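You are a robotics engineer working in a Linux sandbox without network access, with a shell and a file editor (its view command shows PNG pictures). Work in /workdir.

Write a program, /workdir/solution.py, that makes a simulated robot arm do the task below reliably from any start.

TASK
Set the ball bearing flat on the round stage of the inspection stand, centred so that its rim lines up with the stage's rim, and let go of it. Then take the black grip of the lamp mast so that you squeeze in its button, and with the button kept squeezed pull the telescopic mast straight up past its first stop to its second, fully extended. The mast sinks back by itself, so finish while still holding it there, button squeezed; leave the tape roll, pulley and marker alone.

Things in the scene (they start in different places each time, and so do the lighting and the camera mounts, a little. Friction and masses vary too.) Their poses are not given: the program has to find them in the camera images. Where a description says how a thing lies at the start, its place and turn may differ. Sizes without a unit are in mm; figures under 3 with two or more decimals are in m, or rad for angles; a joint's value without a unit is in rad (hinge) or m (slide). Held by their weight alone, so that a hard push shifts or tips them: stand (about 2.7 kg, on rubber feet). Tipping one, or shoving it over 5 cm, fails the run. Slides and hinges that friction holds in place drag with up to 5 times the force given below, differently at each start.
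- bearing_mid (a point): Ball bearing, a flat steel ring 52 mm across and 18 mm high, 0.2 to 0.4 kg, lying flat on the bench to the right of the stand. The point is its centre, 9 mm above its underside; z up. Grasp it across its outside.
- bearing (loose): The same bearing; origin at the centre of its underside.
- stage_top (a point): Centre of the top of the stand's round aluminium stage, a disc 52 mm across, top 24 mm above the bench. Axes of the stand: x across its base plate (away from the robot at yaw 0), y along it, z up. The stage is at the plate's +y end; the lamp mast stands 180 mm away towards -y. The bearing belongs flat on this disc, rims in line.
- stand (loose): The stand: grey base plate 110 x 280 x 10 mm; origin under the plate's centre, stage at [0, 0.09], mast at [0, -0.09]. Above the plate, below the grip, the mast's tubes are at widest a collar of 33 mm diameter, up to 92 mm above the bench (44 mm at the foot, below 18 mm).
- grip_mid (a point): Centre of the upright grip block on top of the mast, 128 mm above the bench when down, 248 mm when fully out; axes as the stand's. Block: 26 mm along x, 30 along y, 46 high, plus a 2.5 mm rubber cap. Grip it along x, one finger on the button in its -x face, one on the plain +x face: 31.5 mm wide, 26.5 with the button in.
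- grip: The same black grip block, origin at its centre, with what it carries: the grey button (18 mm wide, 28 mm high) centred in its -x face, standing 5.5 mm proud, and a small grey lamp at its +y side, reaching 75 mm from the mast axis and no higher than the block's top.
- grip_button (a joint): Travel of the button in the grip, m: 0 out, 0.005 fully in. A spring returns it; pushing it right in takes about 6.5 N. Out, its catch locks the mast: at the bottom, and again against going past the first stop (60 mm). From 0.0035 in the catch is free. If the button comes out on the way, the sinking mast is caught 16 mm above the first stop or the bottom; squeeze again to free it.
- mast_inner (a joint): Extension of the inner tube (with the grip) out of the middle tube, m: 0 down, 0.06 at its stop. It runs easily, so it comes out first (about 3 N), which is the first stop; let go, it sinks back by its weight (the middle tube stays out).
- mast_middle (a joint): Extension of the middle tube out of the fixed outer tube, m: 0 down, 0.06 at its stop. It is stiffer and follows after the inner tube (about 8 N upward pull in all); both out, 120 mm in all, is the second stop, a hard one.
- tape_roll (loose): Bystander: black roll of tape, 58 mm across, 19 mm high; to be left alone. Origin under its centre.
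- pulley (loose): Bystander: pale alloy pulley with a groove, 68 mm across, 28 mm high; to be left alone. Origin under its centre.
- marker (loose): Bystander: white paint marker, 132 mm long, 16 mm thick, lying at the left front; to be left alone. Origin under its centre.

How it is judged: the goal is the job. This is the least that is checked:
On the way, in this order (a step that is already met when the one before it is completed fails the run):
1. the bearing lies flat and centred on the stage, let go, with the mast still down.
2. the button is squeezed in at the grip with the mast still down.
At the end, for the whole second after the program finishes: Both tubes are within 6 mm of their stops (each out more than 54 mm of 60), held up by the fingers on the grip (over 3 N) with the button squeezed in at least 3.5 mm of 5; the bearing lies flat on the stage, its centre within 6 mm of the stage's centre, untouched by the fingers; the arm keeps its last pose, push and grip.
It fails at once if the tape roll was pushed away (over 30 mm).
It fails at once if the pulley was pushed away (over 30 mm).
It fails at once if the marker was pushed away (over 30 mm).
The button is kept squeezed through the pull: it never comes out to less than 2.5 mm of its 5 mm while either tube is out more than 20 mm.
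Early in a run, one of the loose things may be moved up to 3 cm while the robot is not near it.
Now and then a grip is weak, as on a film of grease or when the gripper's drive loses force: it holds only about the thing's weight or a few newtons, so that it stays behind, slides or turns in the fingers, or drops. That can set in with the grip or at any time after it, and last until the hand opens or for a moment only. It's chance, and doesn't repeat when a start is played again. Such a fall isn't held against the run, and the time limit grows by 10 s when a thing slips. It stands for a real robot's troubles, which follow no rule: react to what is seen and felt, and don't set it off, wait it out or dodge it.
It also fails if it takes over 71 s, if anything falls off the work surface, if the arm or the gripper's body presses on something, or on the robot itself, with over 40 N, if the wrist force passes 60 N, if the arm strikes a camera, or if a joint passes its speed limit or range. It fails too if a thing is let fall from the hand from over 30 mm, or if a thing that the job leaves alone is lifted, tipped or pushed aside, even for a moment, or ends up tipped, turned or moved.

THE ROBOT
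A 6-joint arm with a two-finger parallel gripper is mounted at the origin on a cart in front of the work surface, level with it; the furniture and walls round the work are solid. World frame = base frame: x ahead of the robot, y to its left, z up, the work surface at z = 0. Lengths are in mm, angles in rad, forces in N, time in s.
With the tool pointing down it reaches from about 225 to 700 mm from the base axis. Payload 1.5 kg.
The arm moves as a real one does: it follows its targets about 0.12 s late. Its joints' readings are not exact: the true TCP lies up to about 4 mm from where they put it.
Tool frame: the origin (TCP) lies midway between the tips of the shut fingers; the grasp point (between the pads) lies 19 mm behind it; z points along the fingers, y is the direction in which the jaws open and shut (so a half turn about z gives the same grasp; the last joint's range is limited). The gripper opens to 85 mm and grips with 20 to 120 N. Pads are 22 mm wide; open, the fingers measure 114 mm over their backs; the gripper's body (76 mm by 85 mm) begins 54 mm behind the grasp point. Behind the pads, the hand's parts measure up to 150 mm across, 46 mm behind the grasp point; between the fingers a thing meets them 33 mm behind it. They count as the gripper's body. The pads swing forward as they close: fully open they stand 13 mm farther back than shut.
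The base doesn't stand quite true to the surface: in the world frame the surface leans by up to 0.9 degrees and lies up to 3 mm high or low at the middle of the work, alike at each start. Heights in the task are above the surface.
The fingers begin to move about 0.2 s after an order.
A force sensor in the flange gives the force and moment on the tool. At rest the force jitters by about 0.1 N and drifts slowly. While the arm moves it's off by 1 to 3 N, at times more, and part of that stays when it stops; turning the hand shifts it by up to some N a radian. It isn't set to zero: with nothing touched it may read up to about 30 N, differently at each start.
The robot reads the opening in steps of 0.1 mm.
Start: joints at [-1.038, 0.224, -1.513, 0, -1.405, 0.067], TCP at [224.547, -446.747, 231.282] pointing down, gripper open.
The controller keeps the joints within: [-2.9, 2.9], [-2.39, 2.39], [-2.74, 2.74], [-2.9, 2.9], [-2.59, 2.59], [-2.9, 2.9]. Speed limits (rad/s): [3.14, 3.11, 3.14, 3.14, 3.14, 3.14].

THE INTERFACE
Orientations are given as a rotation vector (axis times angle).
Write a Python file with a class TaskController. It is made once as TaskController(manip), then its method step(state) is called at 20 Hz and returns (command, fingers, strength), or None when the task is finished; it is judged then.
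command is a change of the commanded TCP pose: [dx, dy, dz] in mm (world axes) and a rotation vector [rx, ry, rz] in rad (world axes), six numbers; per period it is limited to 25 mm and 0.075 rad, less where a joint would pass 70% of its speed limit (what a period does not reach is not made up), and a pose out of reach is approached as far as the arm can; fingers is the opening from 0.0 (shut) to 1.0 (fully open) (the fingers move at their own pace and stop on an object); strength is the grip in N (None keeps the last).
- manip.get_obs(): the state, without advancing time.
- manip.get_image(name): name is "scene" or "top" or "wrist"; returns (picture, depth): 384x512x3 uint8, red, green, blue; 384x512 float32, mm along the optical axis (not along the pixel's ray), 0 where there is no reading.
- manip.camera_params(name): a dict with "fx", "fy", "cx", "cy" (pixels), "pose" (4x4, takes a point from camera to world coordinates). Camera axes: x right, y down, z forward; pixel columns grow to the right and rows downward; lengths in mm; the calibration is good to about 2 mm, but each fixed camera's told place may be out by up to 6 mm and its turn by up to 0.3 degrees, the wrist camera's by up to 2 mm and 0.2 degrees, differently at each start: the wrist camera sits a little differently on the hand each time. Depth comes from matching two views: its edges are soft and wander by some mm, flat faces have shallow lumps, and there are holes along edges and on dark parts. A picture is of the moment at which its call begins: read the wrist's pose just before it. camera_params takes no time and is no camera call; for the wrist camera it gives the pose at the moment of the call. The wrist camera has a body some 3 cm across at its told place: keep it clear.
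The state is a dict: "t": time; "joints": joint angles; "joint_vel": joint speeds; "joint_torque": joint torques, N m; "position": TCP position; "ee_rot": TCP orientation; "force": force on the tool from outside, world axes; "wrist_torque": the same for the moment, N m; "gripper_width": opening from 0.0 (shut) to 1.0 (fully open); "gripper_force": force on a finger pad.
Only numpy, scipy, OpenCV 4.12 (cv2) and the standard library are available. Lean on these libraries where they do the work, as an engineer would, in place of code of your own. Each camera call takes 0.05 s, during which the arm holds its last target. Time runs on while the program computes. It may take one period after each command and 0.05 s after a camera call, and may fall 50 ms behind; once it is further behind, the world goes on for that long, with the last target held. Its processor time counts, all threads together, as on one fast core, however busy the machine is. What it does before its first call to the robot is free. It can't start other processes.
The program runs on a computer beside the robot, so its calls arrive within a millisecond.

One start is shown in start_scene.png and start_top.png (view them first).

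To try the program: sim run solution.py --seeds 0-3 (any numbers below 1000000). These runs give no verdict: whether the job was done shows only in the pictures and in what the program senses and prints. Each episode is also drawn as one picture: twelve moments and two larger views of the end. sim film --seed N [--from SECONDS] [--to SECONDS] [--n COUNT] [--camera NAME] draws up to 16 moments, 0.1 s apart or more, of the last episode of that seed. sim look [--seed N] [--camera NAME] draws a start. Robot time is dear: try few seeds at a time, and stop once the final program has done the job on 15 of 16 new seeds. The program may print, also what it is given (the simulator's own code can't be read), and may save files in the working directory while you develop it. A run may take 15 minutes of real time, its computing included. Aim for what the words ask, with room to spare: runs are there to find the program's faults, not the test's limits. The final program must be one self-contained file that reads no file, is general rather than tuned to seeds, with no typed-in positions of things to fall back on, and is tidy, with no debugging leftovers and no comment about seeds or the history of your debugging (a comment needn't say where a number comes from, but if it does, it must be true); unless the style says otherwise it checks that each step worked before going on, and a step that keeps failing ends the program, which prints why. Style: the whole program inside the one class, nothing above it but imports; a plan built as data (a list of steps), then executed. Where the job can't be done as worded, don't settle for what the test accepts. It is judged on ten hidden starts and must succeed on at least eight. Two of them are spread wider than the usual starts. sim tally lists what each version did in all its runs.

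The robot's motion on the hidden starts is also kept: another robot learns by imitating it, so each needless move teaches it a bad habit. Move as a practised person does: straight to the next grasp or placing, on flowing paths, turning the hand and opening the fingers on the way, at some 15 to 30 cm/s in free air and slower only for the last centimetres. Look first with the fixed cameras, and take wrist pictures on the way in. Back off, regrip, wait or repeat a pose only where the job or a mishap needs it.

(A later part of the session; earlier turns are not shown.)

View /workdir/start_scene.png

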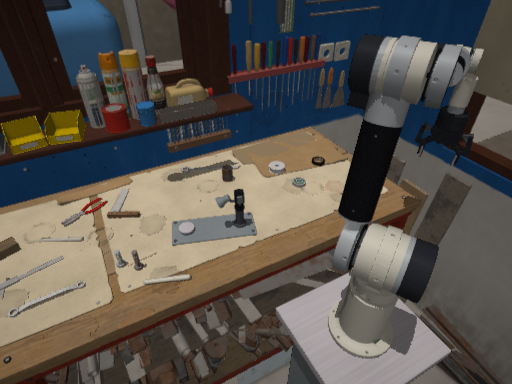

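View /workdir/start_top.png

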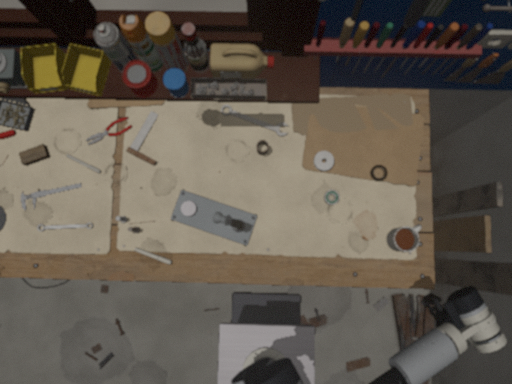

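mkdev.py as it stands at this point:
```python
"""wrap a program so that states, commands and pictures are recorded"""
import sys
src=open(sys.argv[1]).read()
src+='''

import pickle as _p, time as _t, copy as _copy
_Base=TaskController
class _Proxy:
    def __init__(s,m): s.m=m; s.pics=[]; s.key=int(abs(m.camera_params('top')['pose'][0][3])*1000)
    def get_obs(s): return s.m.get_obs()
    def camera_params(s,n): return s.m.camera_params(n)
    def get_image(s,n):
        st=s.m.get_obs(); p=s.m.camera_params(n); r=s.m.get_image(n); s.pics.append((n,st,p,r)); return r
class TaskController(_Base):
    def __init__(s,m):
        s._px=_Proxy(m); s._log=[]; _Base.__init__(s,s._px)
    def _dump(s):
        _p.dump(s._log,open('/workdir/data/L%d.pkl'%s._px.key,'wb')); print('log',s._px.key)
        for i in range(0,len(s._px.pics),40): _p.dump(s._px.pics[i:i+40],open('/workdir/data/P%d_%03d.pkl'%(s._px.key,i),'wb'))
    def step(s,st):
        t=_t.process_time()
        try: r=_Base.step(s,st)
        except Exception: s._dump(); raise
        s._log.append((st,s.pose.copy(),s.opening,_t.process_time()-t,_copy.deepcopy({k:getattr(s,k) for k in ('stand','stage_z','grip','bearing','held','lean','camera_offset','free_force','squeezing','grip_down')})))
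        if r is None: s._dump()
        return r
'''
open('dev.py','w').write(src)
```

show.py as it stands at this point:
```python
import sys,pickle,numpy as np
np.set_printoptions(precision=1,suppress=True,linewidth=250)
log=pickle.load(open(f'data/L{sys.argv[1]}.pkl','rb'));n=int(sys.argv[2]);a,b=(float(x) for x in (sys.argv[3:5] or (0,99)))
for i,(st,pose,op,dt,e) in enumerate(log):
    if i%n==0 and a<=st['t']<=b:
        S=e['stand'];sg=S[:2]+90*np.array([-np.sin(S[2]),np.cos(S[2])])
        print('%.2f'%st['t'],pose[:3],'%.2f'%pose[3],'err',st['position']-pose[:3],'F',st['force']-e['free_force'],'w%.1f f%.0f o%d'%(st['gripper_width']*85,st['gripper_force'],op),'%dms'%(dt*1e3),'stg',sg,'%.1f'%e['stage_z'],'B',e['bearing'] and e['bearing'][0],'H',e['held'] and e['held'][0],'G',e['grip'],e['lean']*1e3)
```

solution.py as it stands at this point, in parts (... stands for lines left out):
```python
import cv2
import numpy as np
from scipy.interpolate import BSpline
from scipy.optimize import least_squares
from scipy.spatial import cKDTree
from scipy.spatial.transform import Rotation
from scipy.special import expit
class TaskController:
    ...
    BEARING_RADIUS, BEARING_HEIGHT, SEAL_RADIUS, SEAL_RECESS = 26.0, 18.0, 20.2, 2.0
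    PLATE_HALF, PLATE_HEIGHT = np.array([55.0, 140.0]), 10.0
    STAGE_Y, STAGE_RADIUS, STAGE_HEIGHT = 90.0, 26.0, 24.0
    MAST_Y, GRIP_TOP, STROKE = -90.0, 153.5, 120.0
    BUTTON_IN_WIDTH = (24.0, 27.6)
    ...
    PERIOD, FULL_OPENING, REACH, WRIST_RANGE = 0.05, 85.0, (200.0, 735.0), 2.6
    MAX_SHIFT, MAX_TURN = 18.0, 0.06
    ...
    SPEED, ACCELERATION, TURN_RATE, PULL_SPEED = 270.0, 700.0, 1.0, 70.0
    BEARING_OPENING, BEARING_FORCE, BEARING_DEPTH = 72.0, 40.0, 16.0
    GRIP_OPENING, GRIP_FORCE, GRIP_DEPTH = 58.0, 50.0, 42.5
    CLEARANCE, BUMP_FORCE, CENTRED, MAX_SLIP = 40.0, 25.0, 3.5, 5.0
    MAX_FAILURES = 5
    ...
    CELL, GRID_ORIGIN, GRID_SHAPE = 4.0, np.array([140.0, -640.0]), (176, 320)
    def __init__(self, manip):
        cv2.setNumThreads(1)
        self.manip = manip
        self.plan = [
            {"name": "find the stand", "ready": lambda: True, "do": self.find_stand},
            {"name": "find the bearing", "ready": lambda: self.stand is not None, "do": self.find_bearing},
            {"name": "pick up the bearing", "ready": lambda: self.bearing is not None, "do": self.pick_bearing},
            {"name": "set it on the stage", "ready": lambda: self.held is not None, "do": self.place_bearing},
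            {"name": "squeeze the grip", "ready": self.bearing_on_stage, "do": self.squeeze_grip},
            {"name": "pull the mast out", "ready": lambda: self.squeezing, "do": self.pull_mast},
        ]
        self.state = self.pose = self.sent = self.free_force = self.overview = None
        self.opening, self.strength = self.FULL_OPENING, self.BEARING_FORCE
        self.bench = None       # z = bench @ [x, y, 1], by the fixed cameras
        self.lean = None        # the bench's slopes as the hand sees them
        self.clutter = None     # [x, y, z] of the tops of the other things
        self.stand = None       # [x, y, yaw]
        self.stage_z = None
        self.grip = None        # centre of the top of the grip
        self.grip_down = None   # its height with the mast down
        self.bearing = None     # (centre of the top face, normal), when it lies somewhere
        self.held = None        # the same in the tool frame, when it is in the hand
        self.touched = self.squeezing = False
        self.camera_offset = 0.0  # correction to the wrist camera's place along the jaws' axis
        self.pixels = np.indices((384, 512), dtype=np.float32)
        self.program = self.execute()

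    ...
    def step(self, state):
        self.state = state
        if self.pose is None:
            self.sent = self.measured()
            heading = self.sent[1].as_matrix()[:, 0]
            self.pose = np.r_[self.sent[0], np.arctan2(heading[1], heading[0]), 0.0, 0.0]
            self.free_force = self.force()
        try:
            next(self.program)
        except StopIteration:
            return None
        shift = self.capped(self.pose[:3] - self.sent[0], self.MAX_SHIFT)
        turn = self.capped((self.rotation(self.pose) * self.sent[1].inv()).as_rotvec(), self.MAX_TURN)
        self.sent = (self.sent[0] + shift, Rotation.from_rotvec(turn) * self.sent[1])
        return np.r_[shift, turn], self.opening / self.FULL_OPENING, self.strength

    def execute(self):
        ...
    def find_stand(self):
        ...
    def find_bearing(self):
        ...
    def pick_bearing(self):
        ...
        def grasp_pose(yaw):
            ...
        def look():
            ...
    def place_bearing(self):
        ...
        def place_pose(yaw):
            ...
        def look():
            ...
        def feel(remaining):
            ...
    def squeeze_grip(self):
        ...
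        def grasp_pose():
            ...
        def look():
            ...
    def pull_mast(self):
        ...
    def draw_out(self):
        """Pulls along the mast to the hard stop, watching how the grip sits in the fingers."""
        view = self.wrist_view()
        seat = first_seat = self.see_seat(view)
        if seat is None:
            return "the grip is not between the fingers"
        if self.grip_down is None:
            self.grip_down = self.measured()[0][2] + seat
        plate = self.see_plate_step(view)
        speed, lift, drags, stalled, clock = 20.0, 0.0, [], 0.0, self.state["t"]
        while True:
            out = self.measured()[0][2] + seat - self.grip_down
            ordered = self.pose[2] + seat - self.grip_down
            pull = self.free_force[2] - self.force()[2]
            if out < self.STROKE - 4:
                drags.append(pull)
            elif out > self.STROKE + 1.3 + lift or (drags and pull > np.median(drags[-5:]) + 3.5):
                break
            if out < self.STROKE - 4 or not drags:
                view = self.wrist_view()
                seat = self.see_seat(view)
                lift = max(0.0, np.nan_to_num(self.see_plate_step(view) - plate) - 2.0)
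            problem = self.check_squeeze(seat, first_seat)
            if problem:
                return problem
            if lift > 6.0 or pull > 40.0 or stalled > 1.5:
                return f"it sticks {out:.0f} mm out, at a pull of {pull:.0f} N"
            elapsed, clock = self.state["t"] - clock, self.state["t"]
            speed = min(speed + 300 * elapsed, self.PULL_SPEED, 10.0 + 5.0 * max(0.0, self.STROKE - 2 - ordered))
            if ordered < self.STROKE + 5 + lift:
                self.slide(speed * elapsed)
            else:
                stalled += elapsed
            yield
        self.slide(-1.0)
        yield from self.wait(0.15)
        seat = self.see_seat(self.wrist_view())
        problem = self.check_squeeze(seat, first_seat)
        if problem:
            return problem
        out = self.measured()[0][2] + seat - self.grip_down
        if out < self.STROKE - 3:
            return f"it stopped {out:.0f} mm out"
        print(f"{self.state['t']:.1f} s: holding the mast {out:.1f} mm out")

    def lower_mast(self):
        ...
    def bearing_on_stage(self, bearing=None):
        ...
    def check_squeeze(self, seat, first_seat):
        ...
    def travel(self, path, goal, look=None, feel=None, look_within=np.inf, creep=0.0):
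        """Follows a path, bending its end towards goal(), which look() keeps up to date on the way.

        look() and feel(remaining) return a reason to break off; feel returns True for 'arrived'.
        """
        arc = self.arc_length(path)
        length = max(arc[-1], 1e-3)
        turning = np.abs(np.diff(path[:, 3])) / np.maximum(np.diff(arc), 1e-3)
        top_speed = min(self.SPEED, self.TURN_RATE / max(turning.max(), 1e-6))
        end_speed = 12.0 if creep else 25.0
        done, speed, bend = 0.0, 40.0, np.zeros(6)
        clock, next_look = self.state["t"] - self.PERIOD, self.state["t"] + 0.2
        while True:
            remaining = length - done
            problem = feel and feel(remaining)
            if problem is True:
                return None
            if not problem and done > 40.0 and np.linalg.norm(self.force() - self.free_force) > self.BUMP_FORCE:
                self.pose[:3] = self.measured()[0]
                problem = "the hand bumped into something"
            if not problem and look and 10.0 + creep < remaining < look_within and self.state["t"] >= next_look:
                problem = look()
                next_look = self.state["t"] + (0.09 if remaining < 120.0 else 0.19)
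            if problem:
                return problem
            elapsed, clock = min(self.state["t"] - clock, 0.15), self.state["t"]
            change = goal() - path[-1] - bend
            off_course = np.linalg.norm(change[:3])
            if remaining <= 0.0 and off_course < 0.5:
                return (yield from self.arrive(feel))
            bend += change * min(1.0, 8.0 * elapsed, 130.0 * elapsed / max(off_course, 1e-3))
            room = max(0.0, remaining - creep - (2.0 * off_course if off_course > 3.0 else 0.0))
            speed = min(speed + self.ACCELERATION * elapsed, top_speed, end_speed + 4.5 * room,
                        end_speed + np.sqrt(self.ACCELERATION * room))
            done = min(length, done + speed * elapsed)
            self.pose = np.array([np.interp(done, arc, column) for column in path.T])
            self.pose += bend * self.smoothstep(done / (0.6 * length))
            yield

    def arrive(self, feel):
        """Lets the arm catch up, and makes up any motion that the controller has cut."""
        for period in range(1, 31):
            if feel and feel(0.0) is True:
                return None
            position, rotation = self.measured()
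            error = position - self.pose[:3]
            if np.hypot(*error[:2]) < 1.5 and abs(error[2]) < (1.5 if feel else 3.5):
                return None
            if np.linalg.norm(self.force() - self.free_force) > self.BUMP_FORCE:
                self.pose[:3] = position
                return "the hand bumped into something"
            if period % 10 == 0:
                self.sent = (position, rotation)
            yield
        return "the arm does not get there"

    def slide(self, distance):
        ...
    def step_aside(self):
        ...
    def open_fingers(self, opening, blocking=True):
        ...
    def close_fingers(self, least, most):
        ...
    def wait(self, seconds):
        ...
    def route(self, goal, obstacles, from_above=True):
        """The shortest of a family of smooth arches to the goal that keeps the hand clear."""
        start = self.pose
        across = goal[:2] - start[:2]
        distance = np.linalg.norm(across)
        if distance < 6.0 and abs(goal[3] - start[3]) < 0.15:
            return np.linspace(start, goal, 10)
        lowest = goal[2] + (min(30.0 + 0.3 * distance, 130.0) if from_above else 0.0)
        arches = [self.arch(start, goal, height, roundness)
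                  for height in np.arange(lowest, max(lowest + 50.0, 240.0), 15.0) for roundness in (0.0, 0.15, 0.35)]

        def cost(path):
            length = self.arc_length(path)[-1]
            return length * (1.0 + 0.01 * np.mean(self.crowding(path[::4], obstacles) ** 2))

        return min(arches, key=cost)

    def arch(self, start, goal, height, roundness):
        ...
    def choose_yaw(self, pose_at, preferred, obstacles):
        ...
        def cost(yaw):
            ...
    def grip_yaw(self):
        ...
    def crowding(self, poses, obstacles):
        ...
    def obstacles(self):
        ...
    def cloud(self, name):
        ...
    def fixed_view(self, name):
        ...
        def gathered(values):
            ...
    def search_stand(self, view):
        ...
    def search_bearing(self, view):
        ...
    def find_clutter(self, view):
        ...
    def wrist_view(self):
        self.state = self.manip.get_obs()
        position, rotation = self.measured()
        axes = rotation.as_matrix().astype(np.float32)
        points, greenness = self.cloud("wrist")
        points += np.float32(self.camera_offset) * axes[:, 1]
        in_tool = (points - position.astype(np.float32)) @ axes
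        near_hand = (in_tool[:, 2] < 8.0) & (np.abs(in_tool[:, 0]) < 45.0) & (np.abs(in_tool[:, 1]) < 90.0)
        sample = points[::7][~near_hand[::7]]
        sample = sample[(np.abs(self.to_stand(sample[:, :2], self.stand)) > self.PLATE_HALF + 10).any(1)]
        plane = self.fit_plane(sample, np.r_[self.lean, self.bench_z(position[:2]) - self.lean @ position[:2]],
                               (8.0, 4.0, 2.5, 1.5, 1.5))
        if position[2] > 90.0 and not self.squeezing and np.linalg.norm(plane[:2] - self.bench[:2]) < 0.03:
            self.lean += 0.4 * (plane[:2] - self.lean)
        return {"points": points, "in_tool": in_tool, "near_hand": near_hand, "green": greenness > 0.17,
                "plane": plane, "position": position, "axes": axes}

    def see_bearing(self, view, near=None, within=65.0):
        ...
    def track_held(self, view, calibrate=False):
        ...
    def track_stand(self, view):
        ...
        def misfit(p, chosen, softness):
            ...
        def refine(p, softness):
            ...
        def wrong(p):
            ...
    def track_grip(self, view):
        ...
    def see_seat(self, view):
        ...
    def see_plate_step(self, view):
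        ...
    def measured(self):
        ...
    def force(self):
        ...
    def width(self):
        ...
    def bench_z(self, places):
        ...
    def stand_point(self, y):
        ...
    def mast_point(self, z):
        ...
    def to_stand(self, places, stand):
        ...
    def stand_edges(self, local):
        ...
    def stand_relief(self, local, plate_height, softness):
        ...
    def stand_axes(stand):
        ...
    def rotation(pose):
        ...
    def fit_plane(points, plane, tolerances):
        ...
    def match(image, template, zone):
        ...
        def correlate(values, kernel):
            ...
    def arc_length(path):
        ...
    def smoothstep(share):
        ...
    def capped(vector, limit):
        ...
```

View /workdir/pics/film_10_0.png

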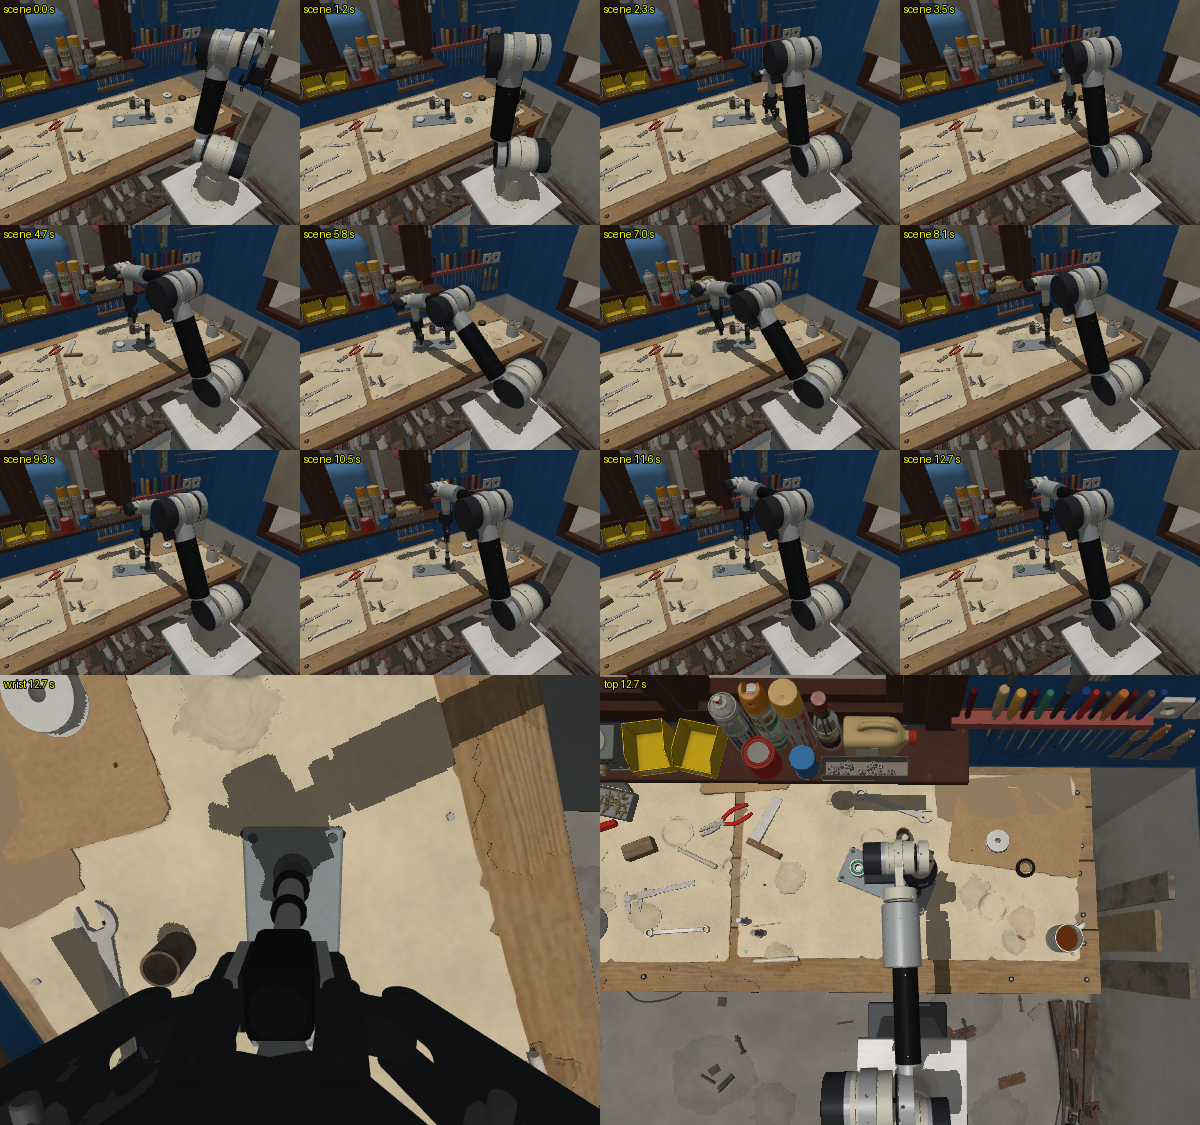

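```bash
cd /workdir; python3 - <<'E'
s=open('solution.py').read()
def rep(a,b):
    global s
    assert s.count(a)==1,a
    s=s.replace(a,b)
rep("""        done, speed, bend = 0.0, 40.0, np.zeros(6)
""","""        done, speed, bend = 0.0, 30.0, np.zeros(6)
        self.state = self.manip.get_obs()
""")
rep('min(self.state["t"] - clock, 0.15)','min(self.state["t"] - clock, 0.1)')
rep("(0.0, 0.15, 0.35)","(0.0, 0.12, 0.24)")
rep("if np.hypot(*error[:2]) < 1.5 and abs(error[2]) < (1.5 if feel else 3.5):","if np.hypot(*error[:2]) < 2.5 and abs(error[2]) < (1.5 if feel else 8.0):")
rep("out > self.STROKE + 1.3 + lift","out > self.STROKE + lift")
rep("self.slide(-1.0)","self.slide(-1.2)")
rep("end_speed = 12.0 if creep else 25.0","end_speed = 14.0 if creep else 25.0")
open('solution.py','w').write(s)
E
cat > summ.py <<'E'
import sys,pickle,glob,os,numpy as np,cv2
np.set_printoptions(precision=1,suppress=True,linewidth=250)
ims=[]
for k in sys.argv[1:]:
    log=pickle.load(open(f'data/L{k}.pkl','rb'));e=log[-1][4];S=e['stand'];sg=S[:2]+90*np.array([-np.sin(S[2]),np.cos(S[2])])
    F=np.array([l[0]['force']-l[4]['free_force'] for l in log]);sq=np.array([l[4]['squeezing'] for l in log]);z=np.array([l[0]['position'][2] for l in log])
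    mid=sq&(z>195)&(z<225);b0=[l[4]['bearing'][0] for l in log if l[4]['bearing']][0]
    print(k,'stand',S[:2],'%.2f'%S[2],'b0',b0[:2],'off',e['bearing'] and (e['bearing'][0][:2]-sg),'cam %.1f'%e['camera_offset'],'drag %.1f'%(-np.median(F[mid,2]) if mid.any() else 0),'lat %.1f'%(np.hypot(*F[sq,:2].T).max() if sq.any() else 0),'Fend',F[-1],'w %.1f'%(log[-1][0]['gripper_width']*85),'cpu %d'%(1e3*max(l[3] for l in log[1:])))
    pics=sum((pickle.load(open(f,'rb')) for f in sorted(glob.glob(f'data/P{k}_*'))),[])
    trel=[l[0]['t'] for l,m in zip(log[1:],log) if m[4]['held'] and not l[4]['held']]
    if trel and e['bearing']:
      def score(q):
        c=np.linalg.inv(q[2]['pose'])@np.r_[e['bearing'][0],1];return abs(c[1]/c[2]-.05)+abs(c[0]/c[2]),c
      cand=[q for q in pics if q[0]=='wrist' and q[1]['t']>trel[-1]]
      if cand:
        q=min(cand,key=lambda q:score(q)[0]);c=score(q)[1];u,v=c[0]/c[2]*q[2]['fx']+q[2]['cx'],c[1]/c[2]*q[2]['fy']+q[2]['cy']
        im=cv2.resize(cv2.getRectSubPix(q[3][0][...,::-1].copy(),(160,160),(u,v)),(400,400),interpolation=cv2.INTER_CUBIC);cv2.putText(im,k,(5,20),0,.7,(0,255,255),2);ims.append(im)
while len(ims)%4: ims.append(ims[0]*0)
cv2.imwrite('pics/placed.png',np.vstack([np.hstack(ims[i:i+4]) for i in range(0,len(ims),4)]))
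E
cat > go.sh <<'E'
cd /workdir; rm -f data/P*; python3 mkdev.py ${2:-solution.py}; sim run dev.py --seeds $1 | tee out.txt | grep -v "drawn\|printed"; python3 summ.py $(grep -o 'log [0-9]*' out.txt | cut -d' ' -f2)
E
sed -i "s/peaks.*//" /dev/null 2>/dev/null; bash go.sh 2-9
```

View /workdir/pics/placed.png

```text
seed 2: ran (12.63 s, 0.38 s of it while the program computed)
  peaks (forces smoothed over 0.04 s; joint_speed as a share of its limit): {'wrist_N': 23.26, 'joint_speed': 0.34}
    11.2 s: holding the mast 120.4 mm out
    log 410357
seed 3: ran (12.09 s, 0.39 s of it while the program computed)
  peaks (forces smoothed over 0.04 s; joint_speed as a share of its limit): {'wrist_N': 24.71, 'joint_speed': 0.28}
    10.7 s: holding the mast 120.4 mm out
    log 425557
seed 4: ran (12.41 s, 0.36 s of it while the program computed)
  peaks (forces smoothed over 0.04 s; joint_speed as a share of its limit): {'wrist_N': 20.96, 'joint_speed': 0.34}
    11.0 s: holding the mast 120.3 mm out
    log 425958
seed 5: ran (12.69 s, 0.39 s of it while the program computed)
  peaks (forces smoothed over 0.04 s; joint_speed as a share of its limit): {'wrist_N': 27.55, 'joint_speed': 0.34}
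    11.3 s: holding the mast 120.5 mm out
    log 400673
seed 6: ran (13.15 s, 0.4 s of it while the program computed)
  peaks (forces smoothed over 0.04 s; joint_speed as a share of its limit): {'wrist_N': 19.59, 'joint_speed': 0.42}
    11.7 s: holding the mast 120.5 mm out
    log 408460
seed 7: ran (12.57 s, 0.32 s of it while the program computed)
  peaks (forces smoothed over 0.04 s; joint_speed as a share of its limit): {'wrist_N': 22.49, 'joint_speed': 0.32}
    11.2 s: holding the mast 120.5 mm out
    log 425089
seed 8: ran (12.77 s, 0.33 s of it while the program computed)
  peaks (forces smoothed over 0.04 s; joint_speed as a share of its limit): {'wrist_N': 19.52, 'joint_speed': 0.23}
    11.4 s: holding the mast 120.5 mm out
    log 399465
seed 9: ran (12.5 s, 0.3 s of it while the program computed)
  peaks (forces smoothed over 0.04 s; joint_speed as a share of its limit): {'wrist_N': 18.89, 'joint_speed': 0.2}
    11.1 s: holding the mast 120.3 mm out
    log 398247
8 run
410357 stand [475.3 165.3] -0.33 b0 [ 462. -146.] off [0.  0.2] cam -1.1 drag 15.1 lat 7.3 Fend [ -1.    0.8 -20.1] w 25.4 cpu 46
425557 stand [573.    6.3] 0.06 b0 [ 442. -218.] off [-0.6  0.6] cam -0.7 drag 15.9 lat 7.1 Fend [ -1.    0.5 -19.5] w 25.4 cpu 43
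425958 stand [555.   13.7] -0.34 b0 [ 490. -282.] off [0.7 0.8] cam -0.6 drag 16.0 lat 7.1 Fend [ -1.    1.6 -20.8] w 25.4 cpu 42
400673 stand [464.7 174.3] -0.18 b0 [ 378. -186.] off [0.4 0.7] cam -1.0 drag 15.6 lat 6.5 Fend [ -1.    0.7 -19.7] w 25.4 cpu 43
408460 stand [579.9  10.2] -0.11 b0 [ 602. -250.] off [-0.1  0.6] cam -1.2 drag 15.5 lat 5.9 Fend [  0.3   0.7 -20.4] w 25.4 cpu 45
425089 stand [592.5 148.5] -0.22 b0 [ 462. -134.] off [0.1 0.9] cam -0.0 drag 15.6 lat 7.3 Fend [  0.1   0.9 -19.4] w 25.4 cpu 44
399465 stand [570.5 144.3] 0.23 b0 [ 446. -310.] off [-0.2  0.1] cam 0.0 drag 16.0 lat 7.4 Fend [  0.5  -1.6 -20.1] w 25.4 cpu 39
398247 stand [611.5  38.2] 0.22 b0 [ 618. -178.] off [-0.1 -0.9] cam -1.7 drag 14.0 lat 6.6 Fend [  0.6   0.4 -19.3] w 25.4 cpu 41
```

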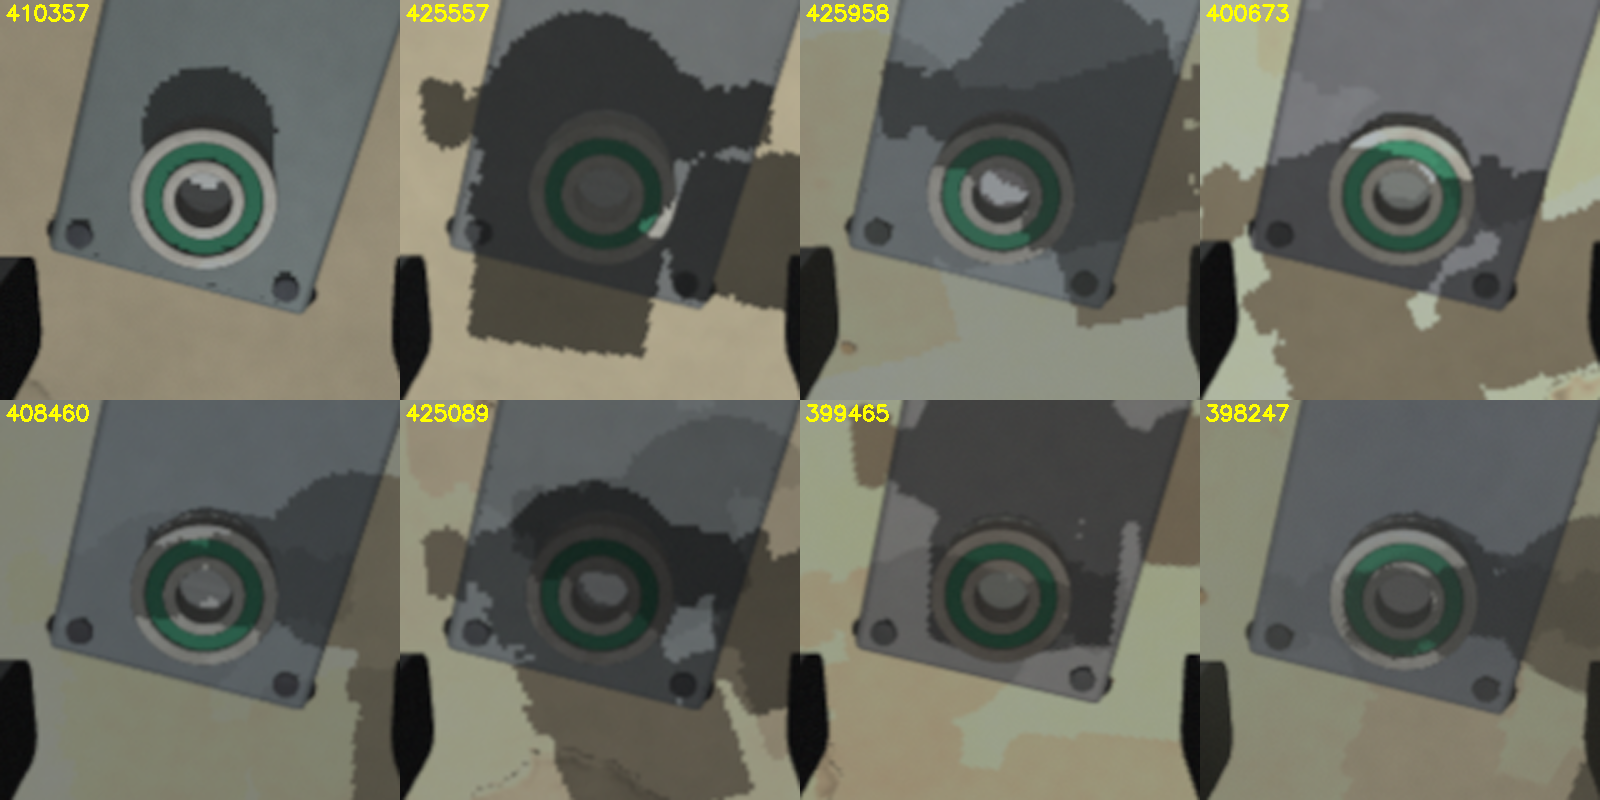

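```bash
cd /workdir; python3 show.py 400673 1 5.2 6.8 | cut -c1-110; cat > faults.py <<'E'

_Clean=TaskController
class TaskController(_Clean):
    FAULTS=__FAULTS__
    def __init__(s,m):
        s._f=s.FAULTS.get(int(abs(m.camera_params('top')['pose'][0][3])*1000)); s._t0=None; s._on=None; s._done=False; s._m=m
        outer=s
        class P:
            def camera_params(_,n): return m.camera_params(n)
            def get_image(_,n): return m.get_image(n)
            def get_obs(_): return outer._fake(m.get_obs())
        _Clean.__init__(s,P()); print('fault',s._f)
    def _fake(s,st):
        if s._f and s._f[0]=='mast' and s._on and not s._done: st=dict(st,gripper_force=50.,gripper_width=25.4/85 if st['gripper_width']*85>24 else st['gripper_width'])
        return st
    def track_held(s,view,calibrate=False):
        r=_Clean.track_held(s,view,calibrate)
        if s._f[0]=='off' and not s._done and s.held: s.held=(s.held[0]+[s._f[1],0,0],s.held[1])
        return r
    def step(s,st):
        r=_Clean.step(s,s._fake(st))
        if r is None or s._done: return r
        c,o,f=r; kind=s._f[0]; t=st['t']
        if kind=='off' and s.grip is not None: s._done=True
        if kind=='drop':
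            if s.held and s._t0 is None: s._t0=t
            if s._t0 is not None and t>=s._t0+s._f[1]:
                o=58/85
                if t>s._t0+s._f[1]+.3: s._done=True
        if kind=='mast':
            if s.squeezing and s._t0 is None: s._t0=t
            if s._t0 is not None and t>=s._t0+s._f[1]:
                s._on=True; o=s._f[2]/85
                if not s.squeezing or t>s._t0+s._f[1]+s._f[3]: s._done=True; o=r[1]
        return c,o,f
E
cat > mkfault.sh <<'E'
cd /workdir; (cat solution.py; sed "s/__FAULTS__/$1/" faults.py) > faulty.py
E
bash mkfault.sh "{410357:('drop',0.0),425557:('drop',0.6),425958:('drop',1.3),400673:('off',6.0),408460:('mast',0.3,27.6,99),425089:('mast',1.3,27.6,0.4)}"; bash go.sh 2-7 faulty.py
```

```text
5.26 [481.  258.9  86.7] -1.37 err [ -7.4 -13.8  45.1] F [ 0.7  0.9 -4.4] w49.4 f42 o0 0ms stg [481.5 263.4] 2
5.31 [481.5 261.4  66.6] -1.37 err [ -6.3 -11.8  56.2] F [ 0.8 -0.9 -3.4] w49.4 f42 o0 31ms stg [481.5 263.5] 
5.41 [481.7 261.9  58.2] -1.37 err [-1.7 -3.9 44.2] F [ 1.4  1.9 -3.7] w49.4 f42 o0 0ms stg [481.5 263.5] 26.0
5.46 [481.9 262.6  45.2] -1.37 err [-1.3 -2.4 46.7] F [ 0.4  1.8 -4.2] w49.4 f42 o0 32ms stg [481.6 263.6] 26.
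5.56 [481.9 262.7  41.6] -1.37 err [-1.2  0.1 28. ] F [ 1.3  0.3 -4.7] w49.4 f42 o0 0ms stg [481.6 263.6] 26.2
5.61 [481.9 262.8  38.7] -1.37 err [-1.3  0.6 22.1] F [ 0.5  0.7 -5. ] w49.4 f42 o0 0ms stg [481.6 263.6] 26.2
5.66 [481.9 262.8  36.5] -1.37 err [-1.   1.  16.7] F [-0.9  0.4 -4.9] w49.4 f42 o0 0ms stg [481.6 263.6] 26.2
5.71 [481.9 262.8  34.8] -1.37 err [-0.8  0.8 12.5] F [ 0.5  0.3 -2.7] w49.4 f42 o0 0ms stg [481.6 263.6] 26.2
5.76 [482.  262.9  33.5] -1.37 err [-0.6  0.6  9.5] F [-0.2  0.7 -3.8] w49.4 f42 o0 0ms stg [481.6 263.6] 26.2
5.81 [482.  262.9  32.5] -1.37 err [-0.3  0.5  7.5] F [-0.4 -0.3 -2.5] w49.4 f42 o0 0ms stg [481.6 263.6] 26.2
5.86 [482.  262.9  31.7] -1.37 err [-0.   0.4  6.1] F [-0.1  0.2 -2.2] w49.4 f42 o0 0ms stg [481.6 263.6] 26.2
5.91 [482.  262.9  31. ] -1.37 err [0.1 0.3 5.1] F [-0.5  0.9 -2.5] w49.4 f42 o0 0ms stg [481.6 263.6] 26.2 B 
5.96 [482.  262.9  30.3] -1.37 err [0.2 0.2 4.5] F [-0.2  1.1 -2.7] w49.4 f42 o0 0ms stg [481.6 263.6] 26.2 B 
6.01 [482.  262.9  29.6] -1.37 err [0.3 0.2 4.1] F [ 0.3  0.8 -3.3] w49.4 f42 o0 0ms stg [481.6 263.6] 26.2 B 
6.06 [482.  262.9  28.9] -1.37 err [0.3 0.1 3.8] F [ 0.7  0.8 -3.3] w49.4 f42 o0 0ms stg [481.6 263.6] 26.2 B 
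6.11 [482.  262.9  28.2] -1.37 err [0.3 0.  3.6] F [ 0.2  0.4 -3.5] w49.4 f42 o0 0ms stg [481.6 263.6] 26.2 B 
6.16 [482.  262.9  27.6] -1.37 err [ 0.3 -0.1  3.4] F [ 0.3  0.6 -3. ] w49.4 f42 o0 0ms stg [481.6 263.6] 26.2
6.21 [482.  262.9  27.6] -1.37 err [ 0.2 -0.1  2.5] F [-0.1  0.4 -3.4] w49.4 f42 o0 0ms stg [481.6 263.6] 26.2
6.26 [482.  262.9  28.8] -1.37 err [ 0.4 -0.1  1. ] F [-1.9  0.6  9.1] w49.4 f43 o72 0ms stg [481.6 263.6] 26.
6.31 [482.  262.9  28.8] -1.37 err [ 0.6 -0.1  1. ] F [-1.7  0.5  8.7] w49.4 f43 o72 0ms stg [481.6 263.6] 26.
6.36 [482.  262.9  28.8] -1.37 err [ 0.6 -0.1  1. ] F [-2.3  0.7  9.1] w49.4 f43 o72 0ms stg [481.6 263.6] 26.
6.41 [482.  262.9  28.8] -1.37 err [ 0.6 -0.1  1. ] F [-1.9  0.4  8.8] w49.4 f43 o72 0ms stg [481.6 263.6] 26.
6.46 [482.  262.9  28.8] -1.37 err [ 0.6 -0.1  1. ] F [-1.6  0.7  8.6] w49.4 f43 o72 0ms stg [481.6 263.6] 26.
6.51 [482.  262.9  28.8] -1.37 err [ 0.6 -0.2  0.9] F [1.1 0.4 0.5] w55.2 f0 o72 0ms stg [481.6 263.6] 26.2 B 
6.56 [482.  262.9  32. ] -1.37 err [ 0.5 -0.1 -2.4] F [ 0.5 -0.2  0.2] w62.5 f0 o72 4ms stg [481.6 263.6] 26.2
6.61 [482.  262.8  37. ] -1.37 err [ 0.5 -0.1 -7.4] F [ 0.4  0.3 -0.7] w69.4 f0 o72 0ms stg [481.6 263.6] 26.2
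6.66 [481.9 262.7  43.8] -1.37 err [  0.5  -0.  -14.2] F [ 0.7  0.2 -0.5] w71.9 f0 o72 0ms stg [481.6 263.6] 2
6.71 [481.9 262.5  52.3] -1.37 err [  0.2  -0.  -22.4] F [ 0.9  0.5 -1.1] w72.0 f0 o72 0ms stg [481.6 263.6] 2
6.76 [481.6 261.   76.2] -1.37 err [ -1.4   0.3 -44.1] F [ 0.  -1.  -1.8] w72.0 f0 o72 33ms stg [481.8 265.9] 
seed 2: ran (17.44 s, 0.34 s of it while the program computed)
  peaks (forces smoothed over 0.04 s; joint_speed as a share of its limit): {'wrist_N': 23.3, 'joint_speed': 0.34}
    fault ('drop', 0.0)
    3.7 s: could not set it on the stage: it slipped from the fingers
    16.0 s: holding the mast 120.3 mm out
    log 410357
seed 3: ran (17.92 s, 0.33 s of it while the program computed)
  peaks (forces smoothed over 0.04 s; joint_speed as a share of its limit): {'wrist_N': 24.74, 'joint_speed': 0.31}
    fault ('drop', 0.6)
    4.1 s: could not set it on the stage: it slipped from the fingers
    16.5 s: holding the mast 120.5 mm out
    log 425557
seed 4: ran (12.24 s, 0.24 s of it while the program computed)
  peaks (forces smoothed over 0.04 s; joint_speed as a share of its limit): {'wrist_N': 19.71, 'joint_speed': 0.34}
    fault ('drop', 1.3)
    4.7 s: could not set it on the stage: it is not in the hand
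    6.8 s: could not find the bearing: no camera shows it
    8.5 s: could not find the bearing: no camera shows it
    9.9 s: could not find the bearing: no camera shows it
    10.4 s: could not find the bearing: no camera shows it
    10.9 s: could not find the bearing: no camera shows it
    Giving up: 'find the bearing' keeps failing.
    log 425958
seed 5: ran (16.36 s, 0.41 s of it while the program computed)
  peaks (forces smoothed over 0.04 s; joint_speed as a share of its limit): {'wrist_N': 27.55, 'joint_speed': 0.38}
    fault ('off', 6.0)
    7.0 s: could not squeeze the grip: the bearing is not flat and centred on the stage
    14.9 s: holding the mast 120.6 mm out
    log 400673
seed 6: ran (20.58 s, 0.38 s of it while the program computed)
  peaks (forces smoothed over 0.04 s; joint_speed as a share of its limit): {'wrist_N': 19.78, 'joint_speed': 0.42}
    fault ('mast', 0.3, 27.6, 99)
    15.9 s: could not pull the mast out: the grip slid 7 mm in the fingers
    19.1 s: holding the mast 120.4 mm out
    log 408460
seed 7: ran (22.73 s, 0.38 s of it while the program computed)
  peaks (forces smoothed over 0.04 s; joint_speed as a share of its limit): {'wrist_N': 22.2, 'joint_speed': 0.32}
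    fault ('mast', 1.3, 27.6, 0.4)
    3.3 s: could not set it on the stage: it slipped from the fingers
    18.0 s: could not pull the mast out: the grip slid 12 mm in the fingers
    21.3 s: holding the mast 120.4 mm out
    log 425089
6 run
410357 stand [475.5 165.5] -0.33 b0 [ 462. -146.] off [ 0.  -0.6] cam -1.2 drag 15.3 lat 7.2 Fend [ -1.1   1.3 -20.4] w 25.4 cpu 43
425557 stand [572.9   6.2] 0.06 b0 [ 442. -218.] off [-0.1  0.4] cam -0.9 drag 16.4 lat 6.6 Fend [ -0.9   0.3 -20.1] w 25.4 cpu 51
425958 stand [555.5  14.1] -0.34 b0 [ 490. -282.] off None cam -0.6 drag 0.0 lat 0.0 Fend [ 0.4  2.  -0.8] w 72.0 cpu 101
400673 stand [464.8 174.3] -0.18 b0 [ 378. -186.] off [-0.2  0.8] cam -1.0 drag 15.9 lat 7.3 Fend [ -0.9   0.7 -19.7] w 25.4 cpu 42
408460 stand [580.   10.5] -0.11 b0 [ 602. -250.] off [-0.4 -0.2] cam -1.3 drag 15.4 lat 7.0 Fend [ -0.3   0.4 -19.9] w 25.4 cpu 48
425089 stand [592.3 148.7] -0.22 b0 [ 462. -134.] off [0.4 0.7] cam 0.1 drag 6.8 lat 11.7 Fend [  0.3   1.3 -20.5] w 25.4 cpu 44
```

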